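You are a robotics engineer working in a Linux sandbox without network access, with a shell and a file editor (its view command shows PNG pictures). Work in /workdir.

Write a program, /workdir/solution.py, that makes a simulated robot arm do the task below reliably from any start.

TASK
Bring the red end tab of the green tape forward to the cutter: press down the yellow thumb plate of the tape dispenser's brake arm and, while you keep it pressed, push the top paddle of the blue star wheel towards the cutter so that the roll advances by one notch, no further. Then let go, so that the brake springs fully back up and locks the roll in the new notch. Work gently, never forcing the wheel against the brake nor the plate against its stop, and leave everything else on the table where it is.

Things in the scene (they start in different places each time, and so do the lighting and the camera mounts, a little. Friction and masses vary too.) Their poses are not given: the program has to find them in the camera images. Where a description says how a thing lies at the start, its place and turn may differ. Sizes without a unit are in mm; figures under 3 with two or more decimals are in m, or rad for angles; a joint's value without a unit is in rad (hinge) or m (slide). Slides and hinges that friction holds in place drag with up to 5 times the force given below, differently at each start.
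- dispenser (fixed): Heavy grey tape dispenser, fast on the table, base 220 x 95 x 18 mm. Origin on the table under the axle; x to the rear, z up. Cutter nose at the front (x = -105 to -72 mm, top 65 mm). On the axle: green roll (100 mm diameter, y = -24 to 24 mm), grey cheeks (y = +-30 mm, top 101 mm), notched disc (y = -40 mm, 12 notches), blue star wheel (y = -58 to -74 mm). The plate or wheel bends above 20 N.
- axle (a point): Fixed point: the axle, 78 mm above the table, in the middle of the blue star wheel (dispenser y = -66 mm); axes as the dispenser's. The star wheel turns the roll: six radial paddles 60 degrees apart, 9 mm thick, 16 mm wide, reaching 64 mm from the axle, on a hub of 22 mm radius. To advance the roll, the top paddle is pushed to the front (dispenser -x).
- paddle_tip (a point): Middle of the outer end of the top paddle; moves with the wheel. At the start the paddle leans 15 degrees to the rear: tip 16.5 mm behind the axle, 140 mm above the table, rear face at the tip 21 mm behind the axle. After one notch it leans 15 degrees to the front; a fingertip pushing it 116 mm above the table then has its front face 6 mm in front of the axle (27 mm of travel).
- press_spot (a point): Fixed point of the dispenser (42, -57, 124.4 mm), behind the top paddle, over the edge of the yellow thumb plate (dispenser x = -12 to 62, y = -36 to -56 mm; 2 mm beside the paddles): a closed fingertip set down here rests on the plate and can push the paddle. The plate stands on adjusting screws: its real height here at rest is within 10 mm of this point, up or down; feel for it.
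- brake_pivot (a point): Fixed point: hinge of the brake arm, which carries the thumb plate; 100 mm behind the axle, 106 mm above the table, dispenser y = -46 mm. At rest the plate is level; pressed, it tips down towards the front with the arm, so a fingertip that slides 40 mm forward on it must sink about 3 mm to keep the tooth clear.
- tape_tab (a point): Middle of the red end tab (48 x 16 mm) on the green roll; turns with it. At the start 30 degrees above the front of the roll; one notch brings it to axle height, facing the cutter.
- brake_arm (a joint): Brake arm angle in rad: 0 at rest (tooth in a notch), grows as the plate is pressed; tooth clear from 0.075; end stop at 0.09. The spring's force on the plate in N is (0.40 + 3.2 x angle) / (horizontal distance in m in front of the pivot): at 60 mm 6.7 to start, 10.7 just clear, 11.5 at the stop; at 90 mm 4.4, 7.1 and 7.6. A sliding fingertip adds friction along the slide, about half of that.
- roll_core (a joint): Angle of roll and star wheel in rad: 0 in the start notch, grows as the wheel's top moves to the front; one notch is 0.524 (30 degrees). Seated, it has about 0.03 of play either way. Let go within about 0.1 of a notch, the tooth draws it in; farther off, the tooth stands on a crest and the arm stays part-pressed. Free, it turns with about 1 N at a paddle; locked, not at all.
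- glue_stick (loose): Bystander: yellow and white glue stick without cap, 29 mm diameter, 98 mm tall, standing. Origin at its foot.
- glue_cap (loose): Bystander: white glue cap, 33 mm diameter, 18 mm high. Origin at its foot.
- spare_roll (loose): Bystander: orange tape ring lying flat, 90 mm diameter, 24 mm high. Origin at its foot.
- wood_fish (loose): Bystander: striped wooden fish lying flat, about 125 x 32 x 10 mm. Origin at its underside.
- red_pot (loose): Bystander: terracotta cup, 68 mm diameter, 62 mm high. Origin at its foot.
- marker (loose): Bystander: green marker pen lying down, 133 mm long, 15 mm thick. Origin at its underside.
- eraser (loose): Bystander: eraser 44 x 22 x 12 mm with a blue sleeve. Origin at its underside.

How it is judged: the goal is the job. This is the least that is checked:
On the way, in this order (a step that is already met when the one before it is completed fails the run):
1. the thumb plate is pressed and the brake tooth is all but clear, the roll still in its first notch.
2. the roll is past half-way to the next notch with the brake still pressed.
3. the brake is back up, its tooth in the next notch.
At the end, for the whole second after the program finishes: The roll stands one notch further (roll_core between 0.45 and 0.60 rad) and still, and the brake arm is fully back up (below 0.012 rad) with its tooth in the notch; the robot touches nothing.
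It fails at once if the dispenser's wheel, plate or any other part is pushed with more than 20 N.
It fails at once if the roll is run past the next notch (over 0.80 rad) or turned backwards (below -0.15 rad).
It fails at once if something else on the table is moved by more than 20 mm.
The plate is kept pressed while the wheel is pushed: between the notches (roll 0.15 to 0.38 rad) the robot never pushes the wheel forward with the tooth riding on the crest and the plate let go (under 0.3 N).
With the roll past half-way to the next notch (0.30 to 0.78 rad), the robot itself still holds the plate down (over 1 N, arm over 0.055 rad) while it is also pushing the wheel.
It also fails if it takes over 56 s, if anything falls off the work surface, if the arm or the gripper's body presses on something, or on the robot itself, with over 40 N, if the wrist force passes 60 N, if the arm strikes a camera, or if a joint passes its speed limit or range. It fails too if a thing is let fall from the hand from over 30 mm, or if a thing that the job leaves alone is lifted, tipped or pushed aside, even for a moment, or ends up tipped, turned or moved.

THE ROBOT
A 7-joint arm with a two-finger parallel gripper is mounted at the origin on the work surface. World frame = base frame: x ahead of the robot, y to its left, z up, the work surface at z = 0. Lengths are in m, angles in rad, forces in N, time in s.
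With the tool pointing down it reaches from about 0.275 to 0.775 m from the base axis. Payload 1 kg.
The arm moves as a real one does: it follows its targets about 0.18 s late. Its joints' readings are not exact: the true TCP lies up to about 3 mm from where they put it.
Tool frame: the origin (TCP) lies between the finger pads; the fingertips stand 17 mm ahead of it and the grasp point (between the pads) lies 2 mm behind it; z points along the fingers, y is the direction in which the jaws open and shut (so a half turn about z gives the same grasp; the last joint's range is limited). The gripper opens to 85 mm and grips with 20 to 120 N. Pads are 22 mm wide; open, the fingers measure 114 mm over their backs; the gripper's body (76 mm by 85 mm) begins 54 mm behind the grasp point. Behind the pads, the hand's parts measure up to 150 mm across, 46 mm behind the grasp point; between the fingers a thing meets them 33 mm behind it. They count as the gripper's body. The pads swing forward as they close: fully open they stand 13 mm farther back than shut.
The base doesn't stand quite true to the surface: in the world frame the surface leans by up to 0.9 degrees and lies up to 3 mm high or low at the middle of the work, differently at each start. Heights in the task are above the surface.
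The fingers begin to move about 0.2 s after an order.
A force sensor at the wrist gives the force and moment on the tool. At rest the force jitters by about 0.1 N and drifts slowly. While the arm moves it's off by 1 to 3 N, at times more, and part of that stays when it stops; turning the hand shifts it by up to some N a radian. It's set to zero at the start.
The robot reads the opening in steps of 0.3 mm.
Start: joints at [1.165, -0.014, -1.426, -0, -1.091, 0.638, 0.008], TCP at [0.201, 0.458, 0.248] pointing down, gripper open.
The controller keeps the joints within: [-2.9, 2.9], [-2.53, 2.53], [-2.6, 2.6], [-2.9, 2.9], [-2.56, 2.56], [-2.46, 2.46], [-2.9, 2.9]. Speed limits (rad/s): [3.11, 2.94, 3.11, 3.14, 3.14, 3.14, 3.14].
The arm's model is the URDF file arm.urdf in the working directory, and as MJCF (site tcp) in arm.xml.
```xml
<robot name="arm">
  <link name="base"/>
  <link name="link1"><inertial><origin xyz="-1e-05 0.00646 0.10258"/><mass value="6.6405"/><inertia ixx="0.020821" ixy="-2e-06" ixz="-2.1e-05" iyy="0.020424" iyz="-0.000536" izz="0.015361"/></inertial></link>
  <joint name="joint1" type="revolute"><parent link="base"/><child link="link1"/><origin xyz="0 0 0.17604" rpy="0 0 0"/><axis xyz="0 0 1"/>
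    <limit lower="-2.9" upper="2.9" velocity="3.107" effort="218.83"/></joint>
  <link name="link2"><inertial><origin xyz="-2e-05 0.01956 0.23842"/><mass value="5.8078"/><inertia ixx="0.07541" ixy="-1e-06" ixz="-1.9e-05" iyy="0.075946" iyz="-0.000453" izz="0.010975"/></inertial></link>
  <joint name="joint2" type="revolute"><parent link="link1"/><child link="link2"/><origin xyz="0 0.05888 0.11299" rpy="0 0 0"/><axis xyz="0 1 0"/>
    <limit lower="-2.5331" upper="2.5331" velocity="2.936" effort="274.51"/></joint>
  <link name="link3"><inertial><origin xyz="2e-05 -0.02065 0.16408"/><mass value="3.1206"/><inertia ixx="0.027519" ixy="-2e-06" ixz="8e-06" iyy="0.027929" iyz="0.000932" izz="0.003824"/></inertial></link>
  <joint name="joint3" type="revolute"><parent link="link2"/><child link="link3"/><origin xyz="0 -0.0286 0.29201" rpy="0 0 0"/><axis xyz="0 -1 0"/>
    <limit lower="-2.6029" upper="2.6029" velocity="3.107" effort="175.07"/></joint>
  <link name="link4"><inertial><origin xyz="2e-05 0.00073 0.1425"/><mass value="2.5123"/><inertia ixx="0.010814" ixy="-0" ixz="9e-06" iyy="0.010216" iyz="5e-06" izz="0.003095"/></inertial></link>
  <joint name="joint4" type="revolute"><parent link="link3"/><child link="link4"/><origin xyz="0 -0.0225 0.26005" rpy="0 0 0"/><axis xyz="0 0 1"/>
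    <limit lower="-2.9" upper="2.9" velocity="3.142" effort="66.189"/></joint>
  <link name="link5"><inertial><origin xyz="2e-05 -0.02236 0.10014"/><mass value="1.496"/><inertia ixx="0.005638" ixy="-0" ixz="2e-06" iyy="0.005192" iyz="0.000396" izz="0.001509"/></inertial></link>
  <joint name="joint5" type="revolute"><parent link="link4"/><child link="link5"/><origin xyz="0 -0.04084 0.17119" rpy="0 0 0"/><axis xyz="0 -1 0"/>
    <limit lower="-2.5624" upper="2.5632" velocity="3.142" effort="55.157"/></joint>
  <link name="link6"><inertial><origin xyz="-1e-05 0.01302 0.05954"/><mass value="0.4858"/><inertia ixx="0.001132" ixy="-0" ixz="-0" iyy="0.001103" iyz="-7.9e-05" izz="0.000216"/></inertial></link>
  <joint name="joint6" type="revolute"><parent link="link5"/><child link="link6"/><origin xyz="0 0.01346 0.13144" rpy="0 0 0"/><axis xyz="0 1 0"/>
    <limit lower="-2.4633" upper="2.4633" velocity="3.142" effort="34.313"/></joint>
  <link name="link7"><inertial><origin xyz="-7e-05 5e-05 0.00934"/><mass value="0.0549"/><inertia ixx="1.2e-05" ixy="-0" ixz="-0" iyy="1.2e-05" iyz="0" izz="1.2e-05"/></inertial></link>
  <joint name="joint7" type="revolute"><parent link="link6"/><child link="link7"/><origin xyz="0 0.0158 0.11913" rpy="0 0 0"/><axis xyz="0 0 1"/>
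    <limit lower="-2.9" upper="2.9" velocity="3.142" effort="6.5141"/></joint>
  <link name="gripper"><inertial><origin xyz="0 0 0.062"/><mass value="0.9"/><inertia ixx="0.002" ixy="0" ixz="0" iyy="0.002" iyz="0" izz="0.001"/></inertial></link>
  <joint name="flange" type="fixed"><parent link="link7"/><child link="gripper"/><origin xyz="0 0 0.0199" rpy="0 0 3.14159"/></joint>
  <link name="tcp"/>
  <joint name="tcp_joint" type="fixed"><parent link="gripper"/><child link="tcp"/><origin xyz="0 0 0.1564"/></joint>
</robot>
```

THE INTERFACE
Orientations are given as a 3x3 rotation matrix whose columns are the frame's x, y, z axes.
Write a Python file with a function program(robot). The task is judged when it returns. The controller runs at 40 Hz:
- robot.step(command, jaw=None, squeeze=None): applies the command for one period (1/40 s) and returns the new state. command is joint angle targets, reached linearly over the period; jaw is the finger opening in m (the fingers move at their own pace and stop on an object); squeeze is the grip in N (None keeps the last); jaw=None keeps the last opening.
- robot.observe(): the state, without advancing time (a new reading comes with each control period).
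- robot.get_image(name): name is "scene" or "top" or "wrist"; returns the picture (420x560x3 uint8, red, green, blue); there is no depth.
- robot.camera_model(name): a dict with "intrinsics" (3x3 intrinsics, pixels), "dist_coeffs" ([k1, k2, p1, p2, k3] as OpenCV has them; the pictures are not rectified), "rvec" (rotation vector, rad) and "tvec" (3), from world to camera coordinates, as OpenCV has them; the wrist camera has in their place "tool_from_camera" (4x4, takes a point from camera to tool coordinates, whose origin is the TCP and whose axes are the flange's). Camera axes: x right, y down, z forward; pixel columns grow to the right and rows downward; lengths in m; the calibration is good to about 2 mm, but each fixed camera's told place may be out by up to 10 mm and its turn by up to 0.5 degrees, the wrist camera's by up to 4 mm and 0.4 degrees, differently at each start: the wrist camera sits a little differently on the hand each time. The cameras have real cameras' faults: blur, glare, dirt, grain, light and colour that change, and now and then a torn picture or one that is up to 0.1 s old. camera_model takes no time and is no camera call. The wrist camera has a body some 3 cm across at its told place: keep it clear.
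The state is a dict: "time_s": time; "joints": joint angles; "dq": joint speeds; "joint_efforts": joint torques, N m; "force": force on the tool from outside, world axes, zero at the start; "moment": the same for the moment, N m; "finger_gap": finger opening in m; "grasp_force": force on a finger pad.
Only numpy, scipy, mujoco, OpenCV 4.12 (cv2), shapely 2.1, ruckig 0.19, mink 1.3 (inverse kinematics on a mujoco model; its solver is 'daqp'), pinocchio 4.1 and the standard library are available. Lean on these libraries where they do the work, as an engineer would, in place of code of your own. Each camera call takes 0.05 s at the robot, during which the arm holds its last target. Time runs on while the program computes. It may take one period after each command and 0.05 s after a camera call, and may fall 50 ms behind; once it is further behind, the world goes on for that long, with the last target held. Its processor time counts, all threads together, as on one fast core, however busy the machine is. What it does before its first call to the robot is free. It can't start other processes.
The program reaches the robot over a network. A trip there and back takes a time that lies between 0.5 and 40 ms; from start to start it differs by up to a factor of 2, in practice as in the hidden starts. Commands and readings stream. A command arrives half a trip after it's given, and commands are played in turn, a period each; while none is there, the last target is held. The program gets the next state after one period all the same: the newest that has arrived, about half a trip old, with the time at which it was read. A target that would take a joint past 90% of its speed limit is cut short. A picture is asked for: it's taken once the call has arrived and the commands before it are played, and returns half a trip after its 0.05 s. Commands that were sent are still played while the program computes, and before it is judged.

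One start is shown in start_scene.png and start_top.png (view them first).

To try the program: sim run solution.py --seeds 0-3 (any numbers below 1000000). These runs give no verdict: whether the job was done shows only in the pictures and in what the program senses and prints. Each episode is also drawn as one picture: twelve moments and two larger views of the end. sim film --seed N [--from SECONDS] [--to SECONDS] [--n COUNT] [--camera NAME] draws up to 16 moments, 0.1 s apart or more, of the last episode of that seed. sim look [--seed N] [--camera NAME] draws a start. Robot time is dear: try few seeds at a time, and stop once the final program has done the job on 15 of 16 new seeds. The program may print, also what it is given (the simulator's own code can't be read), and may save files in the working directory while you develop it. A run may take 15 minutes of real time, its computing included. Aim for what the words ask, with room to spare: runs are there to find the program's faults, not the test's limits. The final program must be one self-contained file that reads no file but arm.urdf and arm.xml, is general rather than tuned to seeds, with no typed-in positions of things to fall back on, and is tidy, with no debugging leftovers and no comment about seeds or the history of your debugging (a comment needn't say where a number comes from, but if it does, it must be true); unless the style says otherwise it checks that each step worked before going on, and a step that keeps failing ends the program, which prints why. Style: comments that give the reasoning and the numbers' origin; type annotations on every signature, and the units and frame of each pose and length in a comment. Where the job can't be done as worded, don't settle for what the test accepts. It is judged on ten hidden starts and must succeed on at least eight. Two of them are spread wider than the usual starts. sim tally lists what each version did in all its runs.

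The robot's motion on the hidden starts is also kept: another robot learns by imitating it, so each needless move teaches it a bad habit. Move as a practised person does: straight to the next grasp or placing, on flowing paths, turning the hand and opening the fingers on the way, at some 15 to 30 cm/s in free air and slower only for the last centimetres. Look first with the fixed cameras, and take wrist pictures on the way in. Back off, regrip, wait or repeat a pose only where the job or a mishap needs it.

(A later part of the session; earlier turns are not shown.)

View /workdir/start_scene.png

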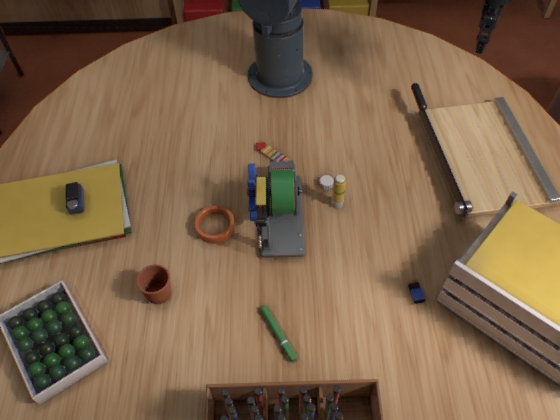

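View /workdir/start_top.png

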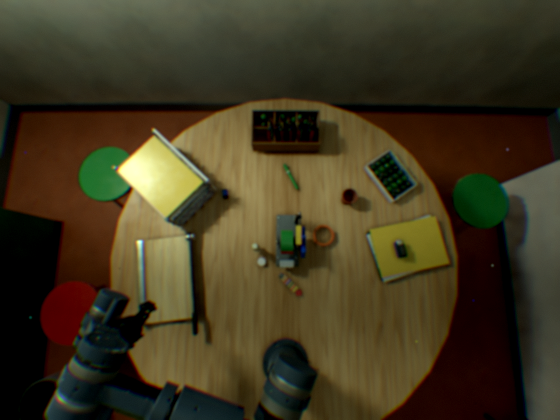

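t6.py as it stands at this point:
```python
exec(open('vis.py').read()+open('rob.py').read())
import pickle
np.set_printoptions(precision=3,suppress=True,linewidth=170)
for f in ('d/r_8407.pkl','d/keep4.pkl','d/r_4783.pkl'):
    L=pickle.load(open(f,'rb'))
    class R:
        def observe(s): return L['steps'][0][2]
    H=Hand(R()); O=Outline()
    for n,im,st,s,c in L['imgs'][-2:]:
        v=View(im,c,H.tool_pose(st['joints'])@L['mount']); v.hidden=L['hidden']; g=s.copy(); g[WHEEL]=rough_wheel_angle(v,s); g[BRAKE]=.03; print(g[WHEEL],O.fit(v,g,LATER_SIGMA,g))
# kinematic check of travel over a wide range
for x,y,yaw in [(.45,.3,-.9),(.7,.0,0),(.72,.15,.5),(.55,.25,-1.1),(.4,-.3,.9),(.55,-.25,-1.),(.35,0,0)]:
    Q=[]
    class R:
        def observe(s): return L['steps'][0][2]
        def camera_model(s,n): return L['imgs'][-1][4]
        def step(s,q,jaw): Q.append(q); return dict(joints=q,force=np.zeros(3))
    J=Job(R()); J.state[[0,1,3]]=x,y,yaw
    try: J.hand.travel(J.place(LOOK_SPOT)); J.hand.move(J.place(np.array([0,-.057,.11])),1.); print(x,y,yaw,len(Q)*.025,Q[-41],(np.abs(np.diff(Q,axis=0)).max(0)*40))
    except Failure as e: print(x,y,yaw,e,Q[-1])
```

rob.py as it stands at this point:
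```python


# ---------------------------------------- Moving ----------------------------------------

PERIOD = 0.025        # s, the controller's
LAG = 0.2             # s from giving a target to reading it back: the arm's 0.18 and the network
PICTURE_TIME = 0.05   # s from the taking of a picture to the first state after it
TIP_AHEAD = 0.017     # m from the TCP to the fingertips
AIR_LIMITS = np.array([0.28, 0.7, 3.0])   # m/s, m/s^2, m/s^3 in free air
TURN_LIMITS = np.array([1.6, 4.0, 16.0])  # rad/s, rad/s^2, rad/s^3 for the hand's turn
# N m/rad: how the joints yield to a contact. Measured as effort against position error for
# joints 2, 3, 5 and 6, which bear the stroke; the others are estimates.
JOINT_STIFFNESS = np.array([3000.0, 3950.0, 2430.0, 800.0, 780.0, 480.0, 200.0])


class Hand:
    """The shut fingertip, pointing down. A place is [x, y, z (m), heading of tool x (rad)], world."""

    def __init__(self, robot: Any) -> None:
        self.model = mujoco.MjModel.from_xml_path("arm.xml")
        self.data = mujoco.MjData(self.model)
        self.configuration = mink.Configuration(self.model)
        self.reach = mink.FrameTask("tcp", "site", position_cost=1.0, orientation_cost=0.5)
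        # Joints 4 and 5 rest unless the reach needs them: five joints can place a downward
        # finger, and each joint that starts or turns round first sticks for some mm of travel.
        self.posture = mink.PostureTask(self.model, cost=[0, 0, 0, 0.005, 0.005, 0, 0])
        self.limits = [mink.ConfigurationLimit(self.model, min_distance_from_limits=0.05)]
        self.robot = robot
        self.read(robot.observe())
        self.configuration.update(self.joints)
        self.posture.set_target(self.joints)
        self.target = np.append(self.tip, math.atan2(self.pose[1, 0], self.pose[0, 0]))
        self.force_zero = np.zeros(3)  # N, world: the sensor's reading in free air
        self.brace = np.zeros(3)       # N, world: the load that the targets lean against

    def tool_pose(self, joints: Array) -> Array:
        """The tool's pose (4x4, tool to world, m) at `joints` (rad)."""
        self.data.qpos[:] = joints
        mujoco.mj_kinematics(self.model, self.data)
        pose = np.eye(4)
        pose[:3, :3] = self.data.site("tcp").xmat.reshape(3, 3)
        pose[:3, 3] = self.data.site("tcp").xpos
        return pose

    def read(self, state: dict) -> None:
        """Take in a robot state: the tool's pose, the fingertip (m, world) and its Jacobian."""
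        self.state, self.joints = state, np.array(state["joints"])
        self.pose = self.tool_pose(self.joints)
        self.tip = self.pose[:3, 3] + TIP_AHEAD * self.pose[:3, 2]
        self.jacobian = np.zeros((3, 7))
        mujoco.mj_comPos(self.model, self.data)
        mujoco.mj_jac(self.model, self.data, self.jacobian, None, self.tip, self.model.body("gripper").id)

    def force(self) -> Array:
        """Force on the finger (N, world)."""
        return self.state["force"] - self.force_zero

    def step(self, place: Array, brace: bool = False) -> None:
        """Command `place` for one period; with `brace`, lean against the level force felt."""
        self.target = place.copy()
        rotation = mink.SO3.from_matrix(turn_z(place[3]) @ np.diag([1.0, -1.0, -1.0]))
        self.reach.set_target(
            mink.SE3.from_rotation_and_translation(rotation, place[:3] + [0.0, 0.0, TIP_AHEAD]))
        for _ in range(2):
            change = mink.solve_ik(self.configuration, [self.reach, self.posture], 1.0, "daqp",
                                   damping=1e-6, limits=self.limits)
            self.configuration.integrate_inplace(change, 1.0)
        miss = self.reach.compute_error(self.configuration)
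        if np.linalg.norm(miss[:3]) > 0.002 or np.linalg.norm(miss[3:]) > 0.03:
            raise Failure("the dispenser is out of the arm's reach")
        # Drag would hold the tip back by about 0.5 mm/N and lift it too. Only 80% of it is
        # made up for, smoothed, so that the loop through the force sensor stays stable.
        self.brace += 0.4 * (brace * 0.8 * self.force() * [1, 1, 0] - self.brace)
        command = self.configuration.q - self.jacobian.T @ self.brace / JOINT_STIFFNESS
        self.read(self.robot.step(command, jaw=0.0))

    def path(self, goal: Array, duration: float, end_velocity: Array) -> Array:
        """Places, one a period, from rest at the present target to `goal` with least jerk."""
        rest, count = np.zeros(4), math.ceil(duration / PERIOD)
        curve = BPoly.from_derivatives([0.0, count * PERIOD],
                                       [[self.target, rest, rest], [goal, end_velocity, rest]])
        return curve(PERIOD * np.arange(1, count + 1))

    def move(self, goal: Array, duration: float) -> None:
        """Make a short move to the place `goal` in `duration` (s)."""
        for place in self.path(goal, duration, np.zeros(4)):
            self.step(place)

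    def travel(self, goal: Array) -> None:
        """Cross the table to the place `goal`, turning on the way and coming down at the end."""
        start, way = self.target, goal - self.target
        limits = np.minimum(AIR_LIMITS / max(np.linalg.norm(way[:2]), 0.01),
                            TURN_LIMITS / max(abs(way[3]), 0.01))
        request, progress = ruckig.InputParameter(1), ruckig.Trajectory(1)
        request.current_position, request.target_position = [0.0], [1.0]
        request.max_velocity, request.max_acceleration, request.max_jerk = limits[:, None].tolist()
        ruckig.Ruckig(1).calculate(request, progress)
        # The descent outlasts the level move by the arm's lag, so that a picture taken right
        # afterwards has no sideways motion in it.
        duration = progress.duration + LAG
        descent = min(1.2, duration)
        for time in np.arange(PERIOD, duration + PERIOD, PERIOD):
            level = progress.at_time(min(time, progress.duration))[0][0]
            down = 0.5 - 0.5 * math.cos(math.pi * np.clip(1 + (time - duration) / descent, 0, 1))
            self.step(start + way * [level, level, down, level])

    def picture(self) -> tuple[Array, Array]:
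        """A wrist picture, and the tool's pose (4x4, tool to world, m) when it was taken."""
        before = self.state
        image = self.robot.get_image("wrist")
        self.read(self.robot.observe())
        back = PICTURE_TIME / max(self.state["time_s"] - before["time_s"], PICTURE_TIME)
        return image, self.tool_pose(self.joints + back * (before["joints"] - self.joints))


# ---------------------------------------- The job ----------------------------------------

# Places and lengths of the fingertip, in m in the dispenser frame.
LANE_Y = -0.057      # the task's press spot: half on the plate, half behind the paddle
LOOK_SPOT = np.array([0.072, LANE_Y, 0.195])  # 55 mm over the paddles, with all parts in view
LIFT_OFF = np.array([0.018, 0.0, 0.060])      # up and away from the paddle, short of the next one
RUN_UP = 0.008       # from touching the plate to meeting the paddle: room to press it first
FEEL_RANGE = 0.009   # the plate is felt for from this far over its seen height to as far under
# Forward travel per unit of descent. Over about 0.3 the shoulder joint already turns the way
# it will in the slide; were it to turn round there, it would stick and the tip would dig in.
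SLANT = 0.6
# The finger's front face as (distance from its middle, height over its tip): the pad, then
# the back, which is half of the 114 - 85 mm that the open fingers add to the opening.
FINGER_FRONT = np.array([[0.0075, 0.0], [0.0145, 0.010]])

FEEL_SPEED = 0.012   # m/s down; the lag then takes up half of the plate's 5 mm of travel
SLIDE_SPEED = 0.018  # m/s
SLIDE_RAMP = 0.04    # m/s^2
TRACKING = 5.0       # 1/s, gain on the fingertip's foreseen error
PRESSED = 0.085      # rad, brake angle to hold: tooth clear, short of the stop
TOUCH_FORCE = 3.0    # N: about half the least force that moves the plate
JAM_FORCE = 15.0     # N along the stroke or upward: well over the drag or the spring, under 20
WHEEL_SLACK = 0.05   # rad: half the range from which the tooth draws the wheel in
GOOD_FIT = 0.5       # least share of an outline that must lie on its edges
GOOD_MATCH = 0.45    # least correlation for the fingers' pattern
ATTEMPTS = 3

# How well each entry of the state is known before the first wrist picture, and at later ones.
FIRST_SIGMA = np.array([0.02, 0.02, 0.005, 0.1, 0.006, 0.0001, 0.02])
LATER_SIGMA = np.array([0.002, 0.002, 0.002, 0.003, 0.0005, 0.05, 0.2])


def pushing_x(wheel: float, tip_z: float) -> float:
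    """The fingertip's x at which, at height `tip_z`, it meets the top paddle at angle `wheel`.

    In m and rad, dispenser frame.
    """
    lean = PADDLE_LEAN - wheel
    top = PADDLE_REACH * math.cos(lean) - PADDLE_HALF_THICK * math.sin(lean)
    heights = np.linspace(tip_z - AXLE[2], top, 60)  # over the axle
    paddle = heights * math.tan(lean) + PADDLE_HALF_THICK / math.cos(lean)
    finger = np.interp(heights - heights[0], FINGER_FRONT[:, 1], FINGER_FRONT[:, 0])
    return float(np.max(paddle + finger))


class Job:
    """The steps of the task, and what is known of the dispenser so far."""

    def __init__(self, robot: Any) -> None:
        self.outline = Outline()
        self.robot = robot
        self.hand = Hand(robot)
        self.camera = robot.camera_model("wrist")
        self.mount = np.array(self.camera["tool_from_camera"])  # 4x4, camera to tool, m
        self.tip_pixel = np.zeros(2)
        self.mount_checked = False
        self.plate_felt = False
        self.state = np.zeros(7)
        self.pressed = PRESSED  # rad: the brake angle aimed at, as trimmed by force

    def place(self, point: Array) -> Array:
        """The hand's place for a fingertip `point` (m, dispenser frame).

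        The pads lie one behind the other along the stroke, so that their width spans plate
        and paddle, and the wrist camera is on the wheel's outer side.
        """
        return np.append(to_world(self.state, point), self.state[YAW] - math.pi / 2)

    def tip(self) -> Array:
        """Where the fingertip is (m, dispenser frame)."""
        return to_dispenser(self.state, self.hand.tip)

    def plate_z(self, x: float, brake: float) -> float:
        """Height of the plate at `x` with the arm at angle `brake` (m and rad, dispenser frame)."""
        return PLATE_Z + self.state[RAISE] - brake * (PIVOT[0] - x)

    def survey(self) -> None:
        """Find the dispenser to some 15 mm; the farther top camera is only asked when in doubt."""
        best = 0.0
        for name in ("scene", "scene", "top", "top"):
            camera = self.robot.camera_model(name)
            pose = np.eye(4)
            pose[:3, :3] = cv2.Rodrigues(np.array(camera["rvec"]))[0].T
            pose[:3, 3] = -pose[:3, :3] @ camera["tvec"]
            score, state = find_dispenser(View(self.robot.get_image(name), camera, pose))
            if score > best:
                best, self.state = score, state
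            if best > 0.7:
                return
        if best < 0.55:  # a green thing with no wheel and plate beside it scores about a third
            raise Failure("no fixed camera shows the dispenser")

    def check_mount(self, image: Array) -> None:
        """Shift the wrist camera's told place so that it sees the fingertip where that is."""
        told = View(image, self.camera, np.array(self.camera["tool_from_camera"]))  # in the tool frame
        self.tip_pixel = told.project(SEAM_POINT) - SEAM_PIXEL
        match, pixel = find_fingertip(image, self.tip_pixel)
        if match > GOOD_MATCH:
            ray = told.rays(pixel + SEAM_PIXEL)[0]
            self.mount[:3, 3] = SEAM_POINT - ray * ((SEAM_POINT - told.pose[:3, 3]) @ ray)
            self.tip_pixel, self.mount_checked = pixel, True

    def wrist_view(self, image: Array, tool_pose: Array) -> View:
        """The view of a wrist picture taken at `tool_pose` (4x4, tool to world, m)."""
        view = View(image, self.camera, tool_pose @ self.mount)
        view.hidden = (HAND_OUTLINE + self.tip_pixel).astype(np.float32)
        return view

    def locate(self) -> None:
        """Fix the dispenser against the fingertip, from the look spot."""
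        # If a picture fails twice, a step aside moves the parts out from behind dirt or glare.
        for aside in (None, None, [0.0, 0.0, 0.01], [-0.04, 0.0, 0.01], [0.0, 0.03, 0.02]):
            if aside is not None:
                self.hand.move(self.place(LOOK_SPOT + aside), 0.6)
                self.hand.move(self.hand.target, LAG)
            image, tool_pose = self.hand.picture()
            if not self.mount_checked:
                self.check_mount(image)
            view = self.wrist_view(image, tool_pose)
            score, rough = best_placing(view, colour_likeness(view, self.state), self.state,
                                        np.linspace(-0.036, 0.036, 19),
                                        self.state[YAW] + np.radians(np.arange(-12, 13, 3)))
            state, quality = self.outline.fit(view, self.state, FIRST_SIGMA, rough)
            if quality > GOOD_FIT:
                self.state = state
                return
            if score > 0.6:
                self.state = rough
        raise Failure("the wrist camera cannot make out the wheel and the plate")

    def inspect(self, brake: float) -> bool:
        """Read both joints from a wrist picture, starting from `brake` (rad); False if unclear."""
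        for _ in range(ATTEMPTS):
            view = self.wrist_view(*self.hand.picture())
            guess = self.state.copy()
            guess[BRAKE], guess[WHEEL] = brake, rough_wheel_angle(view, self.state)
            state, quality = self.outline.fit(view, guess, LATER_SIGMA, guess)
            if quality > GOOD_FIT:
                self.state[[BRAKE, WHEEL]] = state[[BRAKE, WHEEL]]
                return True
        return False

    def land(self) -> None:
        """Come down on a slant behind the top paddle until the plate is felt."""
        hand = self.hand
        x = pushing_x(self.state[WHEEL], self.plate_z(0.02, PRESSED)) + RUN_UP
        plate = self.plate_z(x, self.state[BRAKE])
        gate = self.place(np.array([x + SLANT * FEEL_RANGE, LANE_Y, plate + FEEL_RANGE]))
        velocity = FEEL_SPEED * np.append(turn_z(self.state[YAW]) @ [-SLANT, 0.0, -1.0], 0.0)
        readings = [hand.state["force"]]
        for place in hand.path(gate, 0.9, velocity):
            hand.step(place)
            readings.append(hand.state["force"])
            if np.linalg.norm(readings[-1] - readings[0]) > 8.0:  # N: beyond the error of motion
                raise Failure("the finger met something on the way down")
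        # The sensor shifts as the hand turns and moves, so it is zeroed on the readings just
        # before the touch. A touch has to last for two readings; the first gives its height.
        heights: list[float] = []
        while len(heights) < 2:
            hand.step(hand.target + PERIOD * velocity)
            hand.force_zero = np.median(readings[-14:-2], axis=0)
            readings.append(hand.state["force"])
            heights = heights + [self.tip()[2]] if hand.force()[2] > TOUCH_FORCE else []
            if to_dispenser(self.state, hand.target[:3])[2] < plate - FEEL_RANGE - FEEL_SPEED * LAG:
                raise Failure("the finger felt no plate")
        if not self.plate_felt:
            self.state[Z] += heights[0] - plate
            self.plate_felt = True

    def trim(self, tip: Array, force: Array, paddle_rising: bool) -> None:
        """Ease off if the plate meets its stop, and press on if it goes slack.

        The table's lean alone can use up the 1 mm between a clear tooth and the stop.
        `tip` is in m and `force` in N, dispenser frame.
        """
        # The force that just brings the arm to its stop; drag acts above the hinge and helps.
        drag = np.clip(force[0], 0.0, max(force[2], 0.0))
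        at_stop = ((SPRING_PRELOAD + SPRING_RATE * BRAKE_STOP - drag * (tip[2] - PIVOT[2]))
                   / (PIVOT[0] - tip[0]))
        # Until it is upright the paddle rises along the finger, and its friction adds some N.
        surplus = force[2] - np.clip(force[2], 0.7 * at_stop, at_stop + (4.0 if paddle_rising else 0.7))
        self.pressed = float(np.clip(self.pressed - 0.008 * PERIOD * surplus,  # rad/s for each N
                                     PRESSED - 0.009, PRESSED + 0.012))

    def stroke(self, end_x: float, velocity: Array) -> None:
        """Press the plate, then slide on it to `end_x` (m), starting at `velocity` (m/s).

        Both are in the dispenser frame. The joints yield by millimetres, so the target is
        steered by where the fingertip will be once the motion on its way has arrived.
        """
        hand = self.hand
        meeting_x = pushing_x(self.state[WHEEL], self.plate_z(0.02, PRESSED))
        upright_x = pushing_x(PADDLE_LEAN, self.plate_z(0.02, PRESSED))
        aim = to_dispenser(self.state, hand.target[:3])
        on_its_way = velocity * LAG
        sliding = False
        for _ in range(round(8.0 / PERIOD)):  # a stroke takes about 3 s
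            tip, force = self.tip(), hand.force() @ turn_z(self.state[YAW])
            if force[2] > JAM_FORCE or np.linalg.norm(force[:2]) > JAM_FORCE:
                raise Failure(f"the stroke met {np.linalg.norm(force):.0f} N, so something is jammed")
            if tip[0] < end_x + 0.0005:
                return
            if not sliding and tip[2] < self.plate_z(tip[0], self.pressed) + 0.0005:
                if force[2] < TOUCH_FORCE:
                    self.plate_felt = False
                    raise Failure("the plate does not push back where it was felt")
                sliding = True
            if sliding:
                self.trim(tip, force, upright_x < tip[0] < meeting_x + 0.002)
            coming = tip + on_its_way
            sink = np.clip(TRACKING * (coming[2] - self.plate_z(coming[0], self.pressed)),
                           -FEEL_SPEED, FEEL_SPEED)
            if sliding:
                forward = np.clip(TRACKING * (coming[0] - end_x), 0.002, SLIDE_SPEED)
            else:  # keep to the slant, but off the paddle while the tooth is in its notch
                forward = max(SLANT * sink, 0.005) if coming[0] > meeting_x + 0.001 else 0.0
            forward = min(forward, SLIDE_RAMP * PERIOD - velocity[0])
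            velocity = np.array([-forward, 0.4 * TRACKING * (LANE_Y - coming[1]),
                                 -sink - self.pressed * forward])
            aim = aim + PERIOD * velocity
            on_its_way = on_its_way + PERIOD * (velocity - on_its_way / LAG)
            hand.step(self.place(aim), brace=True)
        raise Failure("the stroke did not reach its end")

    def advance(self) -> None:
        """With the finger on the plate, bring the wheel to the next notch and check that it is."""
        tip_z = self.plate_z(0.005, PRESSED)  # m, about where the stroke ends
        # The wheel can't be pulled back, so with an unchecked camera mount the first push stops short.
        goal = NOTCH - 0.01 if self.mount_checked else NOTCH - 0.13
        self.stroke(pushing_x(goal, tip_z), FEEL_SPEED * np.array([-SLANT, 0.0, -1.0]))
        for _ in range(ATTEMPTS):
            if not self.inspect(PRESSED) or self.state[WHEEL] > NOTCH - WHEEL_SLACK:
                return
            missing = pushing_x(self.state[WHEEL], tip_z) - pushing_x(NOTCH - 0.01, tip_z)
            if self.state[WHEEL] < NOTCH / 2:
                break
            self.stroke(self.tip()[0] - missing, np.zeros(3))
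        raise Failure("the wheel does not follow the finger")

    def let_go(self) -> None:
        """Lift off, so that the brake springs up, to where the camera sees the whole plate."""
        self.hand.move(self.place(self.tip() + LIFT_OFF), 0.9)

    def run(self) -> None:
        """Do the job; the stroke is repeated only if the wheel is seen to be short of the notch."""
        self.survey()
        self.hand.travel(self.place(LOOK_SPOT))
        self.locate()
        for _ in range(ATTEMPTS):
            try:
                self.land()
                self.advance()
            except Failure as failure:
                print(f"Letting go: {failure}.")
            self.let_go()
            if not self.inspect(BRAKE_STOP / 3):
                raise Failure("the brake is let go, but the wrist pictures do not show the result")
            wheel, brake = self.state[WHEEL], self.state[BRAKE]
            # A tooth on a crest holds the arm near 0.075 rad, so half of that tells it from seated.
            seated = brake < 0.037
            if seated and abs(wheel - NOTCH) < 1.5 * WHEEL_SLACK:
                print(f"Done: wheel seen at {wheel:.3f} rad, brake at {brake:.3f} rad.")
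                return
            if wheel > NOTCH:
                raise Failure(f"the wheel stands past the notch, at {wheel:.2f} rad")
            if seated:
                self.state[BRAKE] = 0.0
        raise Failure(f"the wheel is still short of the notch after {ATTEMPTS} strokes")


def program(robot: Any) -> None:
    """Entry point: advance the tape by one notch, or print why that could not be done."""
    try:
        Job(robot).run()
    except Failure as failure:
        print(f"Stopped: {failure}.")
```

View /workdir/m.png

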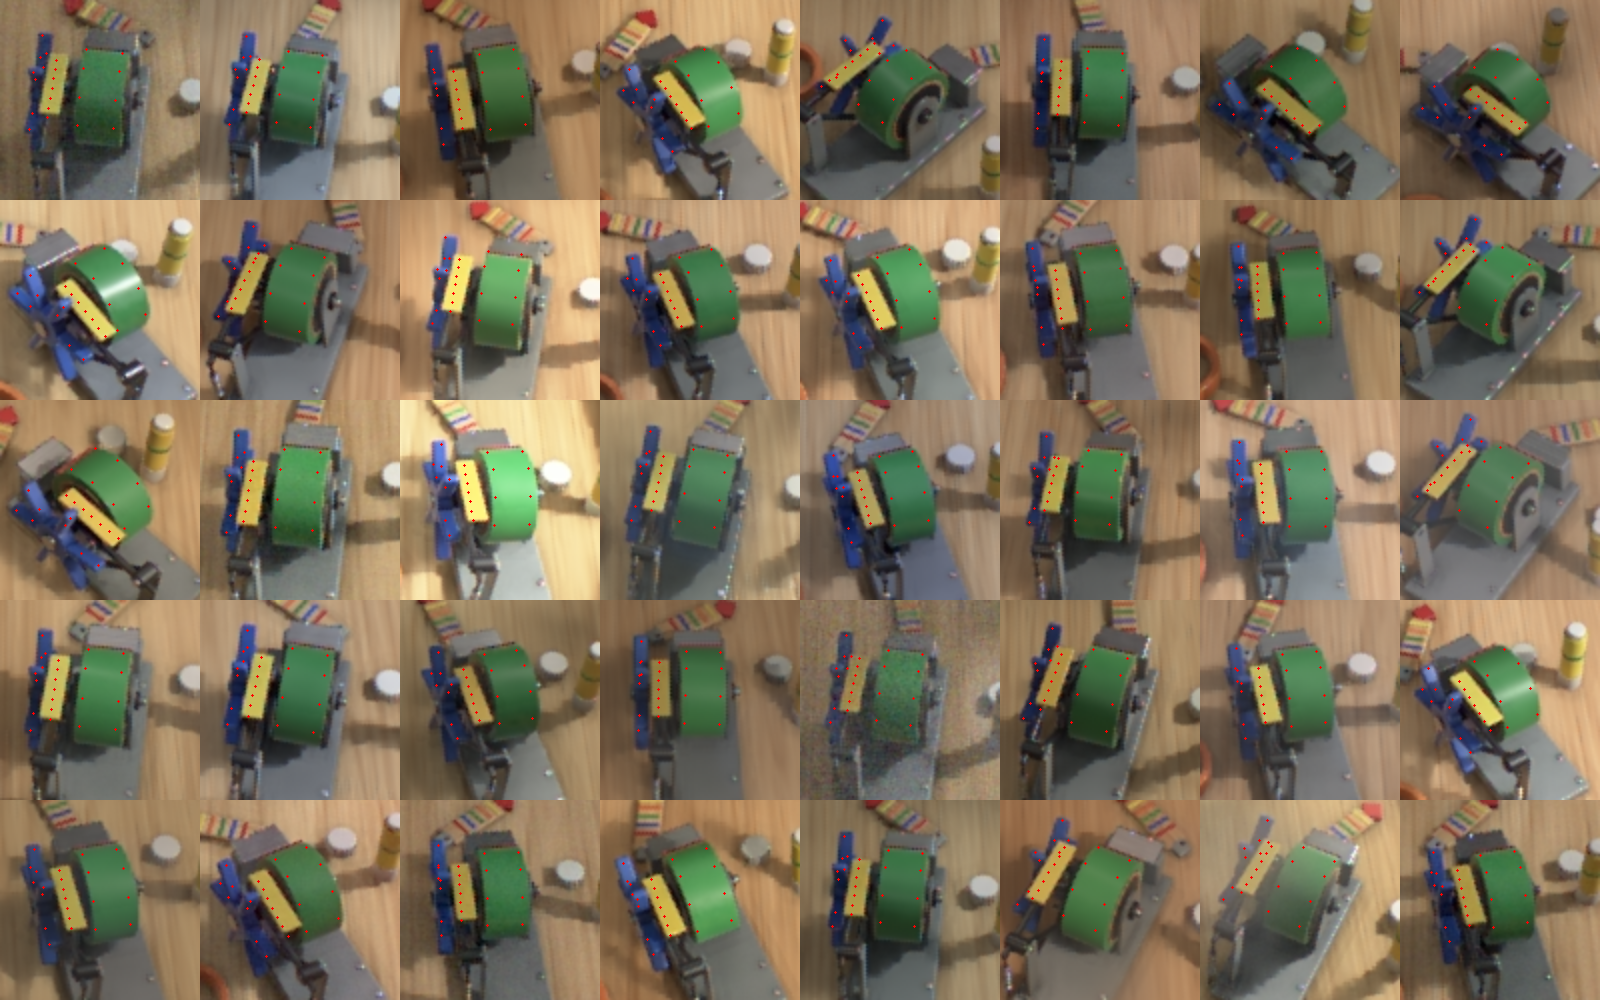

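```bash
cd /workdir; python3 - <<'E'
s=open('rob.py').read()
def rep(a,b):
    global s
    assert s.count(a)==1,(a,s.count(a)); s=s.replace(a,b)
rep("""        # Joints 4 and 5 rest unless the reach needs them: five joints can place a downward
        # finger, and each joint that starts or turns round first sticks for some mm of travel.
        self.posture = mink.PostureTask(self.model, cost=[0, 0, 0, 0.005, 0.005, 0, 0])
""","""        # Joints 4 and 5 rest during the work: five joints can place a downward finger, and
        # each joint that starts or turns round first sticks for some mm of travel.
        self.posture = mink.PostureTask(self.model, cost=[0, 0, 0, 0.1, 0.1, 0, 0])
""")
rep("""        descent = min(1.2, duration)
""","""        descent = min(1.2, duration)
        # For a goal beyond 0.66 m joint 5 unfolds on the way, so that the elbow keeps some bend.
        posture = self.posture.target_q.copy()
        unfold = np.interp(np.linalg.norm(goal[:2]), [0.66, 0.78], [0.0, 0.9]) * np.eye(7)[4]
""")
rep("""            self.step(start + way * [level""","""            self.posture.set_target(posture + level * unfold)
            self.step(start + way * [level""")
rep("""        and paddle, and the wrist camera is on the wheel's outer side.
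        \"\"\"
        return np.append(to_world(self.state, point), self.state[YAW] - math.pi / 2)
""","""        and paddle, and the wrist camera is on the wheel's outer side. Where that would take
        the last joint past 2.78 of its 2.9 rad, the hand stays a little askew.
        \"\"\"
        heading = max(self.state[YAW] - math.pi / 2, self.bearing() - 2.78)
        return np.append(to_world(self.state, point), heading)
""")
rep("""    def place(self, point: Array) -> Array:
""","""    def bearing(self) -> float:
        \"\"\"Direction (rad, world) from the robot's base to the star wheel.\"\"\"
        x, y, _ = to_world(self.state, AXLE)
        return math.atan2(y, x)

    def slant(self) -> float:
        \"\"\"Forward travel along the dispenser per unit of descent, while landing and pressing.\"\"\"
        return INWARD_SLANT / max(math.cos(self.state[YAW] - self.bearing()), 0.5)

    def place(self, point: Array) -> Array:
""")
rep("""RUN_UP = 0.008       # from touching the plate to meeting the paddle: room to press it first
""","""PLATE_TRAVEL = 0.005  # from touch to a clear tooth, some 60 mm in front of the hinge
RUN_UP = 0.005       # left between the finger and the paddle once the plate is pressed
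""")
rep("""# Forward travel per unit of descent. Over about 0.3 the shoulder joint already turns the way
# it will in the slide; were it to turn round there, it would stick and the tip would dig in.
SLANT = 0.6
""","""# Travel towards the base per unit of descent. Over about 0.3 the shoulder joint already turns
# the way it will in the slide; turning round there, it would stick and the tip would dig in.
INWARD_SLANT = 0.55
""")
rep("""        hand = self.hand
        x = pushing_x(self.state[WHEEL], self.plate_z(0.02, PRESSED)) + RUN_UP
""","""        hand, slant = self.hand, self.slant()
        x = self.meeting_x(self.state[WHEEL]) + RUN_UP + slant * PLATE_TRAVEL
""")
rep("x + SLANT * FEEL_RANGE","x + slant * FEEL_RANGE")
rep("@ [-SLANT, 0.0, -1.0], 0.0)","@ [-slant, 0.0, -1.0], 0.0)")
rep("max(SLANT * sink","max(self.slant() * sink")
rep("""        meeting_x = pushing_x(self.state[WHEEL], self.plate_z(0.02, PRESSED))
        upright_x = pushing_x(PADDLE_LEAN, self.plate_z(0.02, PRESSED))
""","""        meeting_x, upright_x = self.meeting_x(self.state[WHEEL]), self.meeting_x(PADDLE_LEAN)
""")
rep("""        tip_z = self.plate_z(0.005, PRESSED)  # m, about where the stroke ends
""","")
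rep("pushing_x(goal, tip_z), FEEL_SPEED * np.array([-SLANT, 0.0, -1.0])","self.meeting_x(goal), FEEL_SPEED * np.array([-self.slant(), 0.0, -1.0])")
rep("""            missing = pushing_x(self.state[WHEEL], tip_z) - pushing_x(NOTCH - 0.01, tip_z)
            if self.state[WHEEL] < NOTCH / 2:
                break
""","""            if self.state[WHEEL] < 0.1:
                break
            missing = self.meeting_x(self.state[WHEEL]) - self.meeting_x(NOTCH - 0.01)
""")
a=s.index('def pushing_x'); b=s.index('class Job')
s=s[:a]+s[b:]
rep("""    def survey(self)""",'''    def meeting_x(self, wheel: float) -> float:
        """The x (m, dispenser frame) at which the pressing fingertip meets the top paddle.

        `wheel` is the wheel's angle (rad). The tip's height matters only once the paddle
        leans forward, so it is taken over the axle, where the stroke ends.
        """
        lean = PADDLE_LEAN - wheel
        top = PADDLE_REACH * math.cos(lean) - PADDLE_HALF_THICK * math.sin(lean)
        heights = np.linspace(self.plate_z(AXLE[0], PRESSED) - AXLE[2], top, 60)  # over the axle
        paddle = heights * math.tan(lean) + PADDLE_HALF_THICK / math.cos(lean)
        finger = np.interp(heights - heights[0], FINGER_FRONT[:, 1], FINGER_FRONT[:, 0])
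        return float(np.max(paddle + finger))

    def survey(self)''')
rep("best < 0.55","best < 0.45")
open('rob.py','w').write(s)
E
python3 t6.py | tail -7; cat vis.py rob.py dbg.py > dev.py; sim run dev.py --seeds 104,106,118,138
```

```text
0.45 0.3 -0.9 3.975 [ 0.441 -0.014 -1.498  0.    -1.091  0.566  2.644] [0.361 0.166 0.28  0.    0.    0.324 1.265]
0.7 0.0 0 4.6000000000000005 [-0.069  0.825 -0.654  0.    -0.236  1.426  1.502] [0.59  0.808 0.955 0.    0.312 0.449 0.727]
0.72 0.15 0.5 4.3 [ 0.169  1.2   -0.124  0.    -0.191  1.626  1.24 ] [0.556 1.117 1.446 0.    0.365 0.615 0.658]
0.55 0.25 -1.1 4.05 [ 0.299  0.188 -1.286  0.    -1.091  0.576  2.658] [0.427 0.314 0.257 0.    0.    0.315 1.249]
0.4 -0.3 0.9 4.675 [-0.511  0.215 -1.256  0.    -1.091  0.579  0.159] [0.791 0.691 0.613 0.    0.    0.312 0.259]
0.55 -0.25 -1.0 4.95 [-0.557  0.483 -0.934  0.    -1.091  0.633  2.014] [0.769 0.759 0.79  0.    0.    0.391 0.887]
0.35 0 0 3.85 [-0.125 -0.262 -1.726  0.    -1.091  0.586  1.445] [0.767 0.573 0.642 0.    0.    0.234 0.855]
seed 104: stopped at 9.81 s: the program stopped with an error, or used up its computing time (9.81 s, 0.12 s of it while the program computed)
  peaks (forces smoothed over 0.04 s; joint_speed as a share of its limit): {'wrist_N': 14.23, 'joint_speed': 0.29}
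  printed:
    Traceback (most recent call last):
      File "/workdir/dev.py", line 800, in program
        log['mount'] = jobs[0].mount; log['hidden'] = jobs[0].hidden
                                                      ^^^^^^^^^^^^^^
    AttributeError: 'Job' object has no attribute 'hidden'
    coarse 0.81
    finger 0.77 [-5.3035  4.7848]
    fit [ 0.4821 -0.0476 -0.0005 -0.7678 -0.0019 -0.     -0.015 ] 0.96 d [-6.7 -3.  -0.5] w0 0.00
    touch dz 0.4 [ 0.0449 -0.0569  0.1223]
    end 0.0073 [ 0.0078 -0.057   0.115 ] pressed 0.0779
    fit [ 0.4835 -0.0474 -0.0003 -0.7674 -0.0019  0.0731  0.5093] 0.8 d [ 1.4  0.2 -0.2] w0 0.47
    fit [ 0.4827 -0.0476 -0.0002 -0.7669 -0.0019 -0.0007  0.5124] 0.88 d [ 0.7 -0.  -0.1] w0 0.50
    Done: wheel seen at 0.512 rad, brake at -0.001 rad.
seed 106: stopped at 9.39 s: the program stopped with an error, or used up its computing time (9.39 s, 0.11 s of it while the program computed)
  peaks (forces smoothed over 0.04 s; joint_speed as a share of its limit): {'wrist_N': 12.9, 'joint_speed': 0.19}
  printed:
    Traceback (most recent call last):
      File "/workdir/dev.py", line 800, in program
        log['mount'] = jobs[0].mount; log['hidden'] = jobs[0].hidden
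                                                      ^^^^^^^^^^^^^^
    AttributeError: 'Job' object has no attribute 'hidden'
    coarse 0.95
    finger 0.75 [-2.308   1.0339]
    fit [0.528  0.072  0.0013 0.7439 0.0083 0.     0.0071] 0.91 d [ 1.5 -0.4  1.3] w0 0.00
    touch dz 0.4 [ 0.0439 -0.0571  0.1326]
    end 0.0047 [ 0.0051 -0.0569  0.1248] pressed 0.0810
    fit [0.5281 0.0729 0.0016 0.7449 0.0089 0.0885 0.5041] 0.75 d [ 0.2  0.9 -0. ] w0 0.47
    fit [0.5281 0.0724 0.0018 0.7445 0.0089 0.0108 0.535 ] 0.93 d [0.2 0.4 0.1] w0 0.50
    Done: wheel seen at 0.535 rad, brake at 0.011 rad.
seed 118: stopped at 8.99 s: the program stopped with an error, or used up its computing time (8.99 s, 0.12 s of it while the program computed)
  peaks (forces smoothed over 0.04 s; joint_speed as a share of its limit): {'wrist_N': 15.02, 'joint_speed': 0.31}
  printed:
    Traceback (most recent call last):
      File "/workdir/dev.py", line 800, in program
        log['mount'] = jobs[0].mount; log['hidden'] = jobs[0].hidden
                                                      ^^^^^^^^^^^^^^
    AttributeError: 'Job' object has no attribute 'hidden'
    coarse 0.98
    finger 0.63 [-6.0538 -1.204 ]
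    fit [ 0.5077  0.1998 -0.0016  0.1352  0.0051 -0.     -0.0092] 0.84 d [ 0.2  7.8 -1.6] w0 0.00
    touch dz 3.1 [ 0.0456 -0.057   0.1294]
    end 0.0055 [ 0.0059 -0.057   0.1219] pressed 0.0763
    fit [ 0.5088  0.1996 -0.0008  0.1369  0.0054  0.0776  0.5081] 0.77 d [ 1.1 -0.2 -2.3] w0 0.53
    fit [ 0.5083  0.1993 -0.0003  0.1355  0.0052  0.003   0.528 ] 0.79 d [ 0.6 -0.5 -1.8] w0 0.50
    Done: wheel seen at 0.528 rad, brake at 0.003 rad.
seed 138: stopped at 9.57 s: the program stopped with an error, or used up its computing time (9.57 s, 0.15 s of it while the program computed)
  peaks (forces smoothed over 0.04 s; joint_speed as a share of its limit): {'wrist_N': 13.56, 'joint_speed': 0.35}
  printed:
    Traceback (most recent call last):
      File "/workdir/dev.py", line 800, in program
        log['mount'] = jobs[0].mount; log['hidden'] = jobs[0].hidden
                                                      ^^^^^^^^^^^^^^
    AttributeError: 'Job' object has no attribute 'hidden'
    coarse 0.56
    coarse 0.56
    coarse 0.92
    finger 0.65 [-13.3093  -2.9674]
    fit [ 0.5321  0.17   -0.0027 -0.5282  0.0051 -0.      0.0016] 0.94 d [-0.9  3.3 -2.7] w0 0.00
    touch dz -0.2 [ 0.0439 -0.0569  0.1293]
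    end 0.0055 [ 0.0059 -0.0571  0.1216] pressed 0.0815
    fit [ 0.5324  0.1706 -0.0019 -0.5257  0.0056  0.0843  0.5031] 0.79 d [0.2 0.6 1. ] w0 0.50
    fit [ 0.5322  0.1704 -0.0027 -0.5266  0.0055 -0.0003  0.5288] 0.93 d [0.1 0.4 0.2] w0 0.50
    Done: wheel seen at 0.529 rad, brake at -0.000 rad.
seed 104 drawn, picture: /workdir/pics/film_15_104.png
seed 106 drawn, picture: /workdir/pics/film_15_106.png
seed 118 drawn, picture: /workdir/pics/film_15_118.png
seed 138 drawn, picture: /workdir/pics/film_15_138.png
4 run
```

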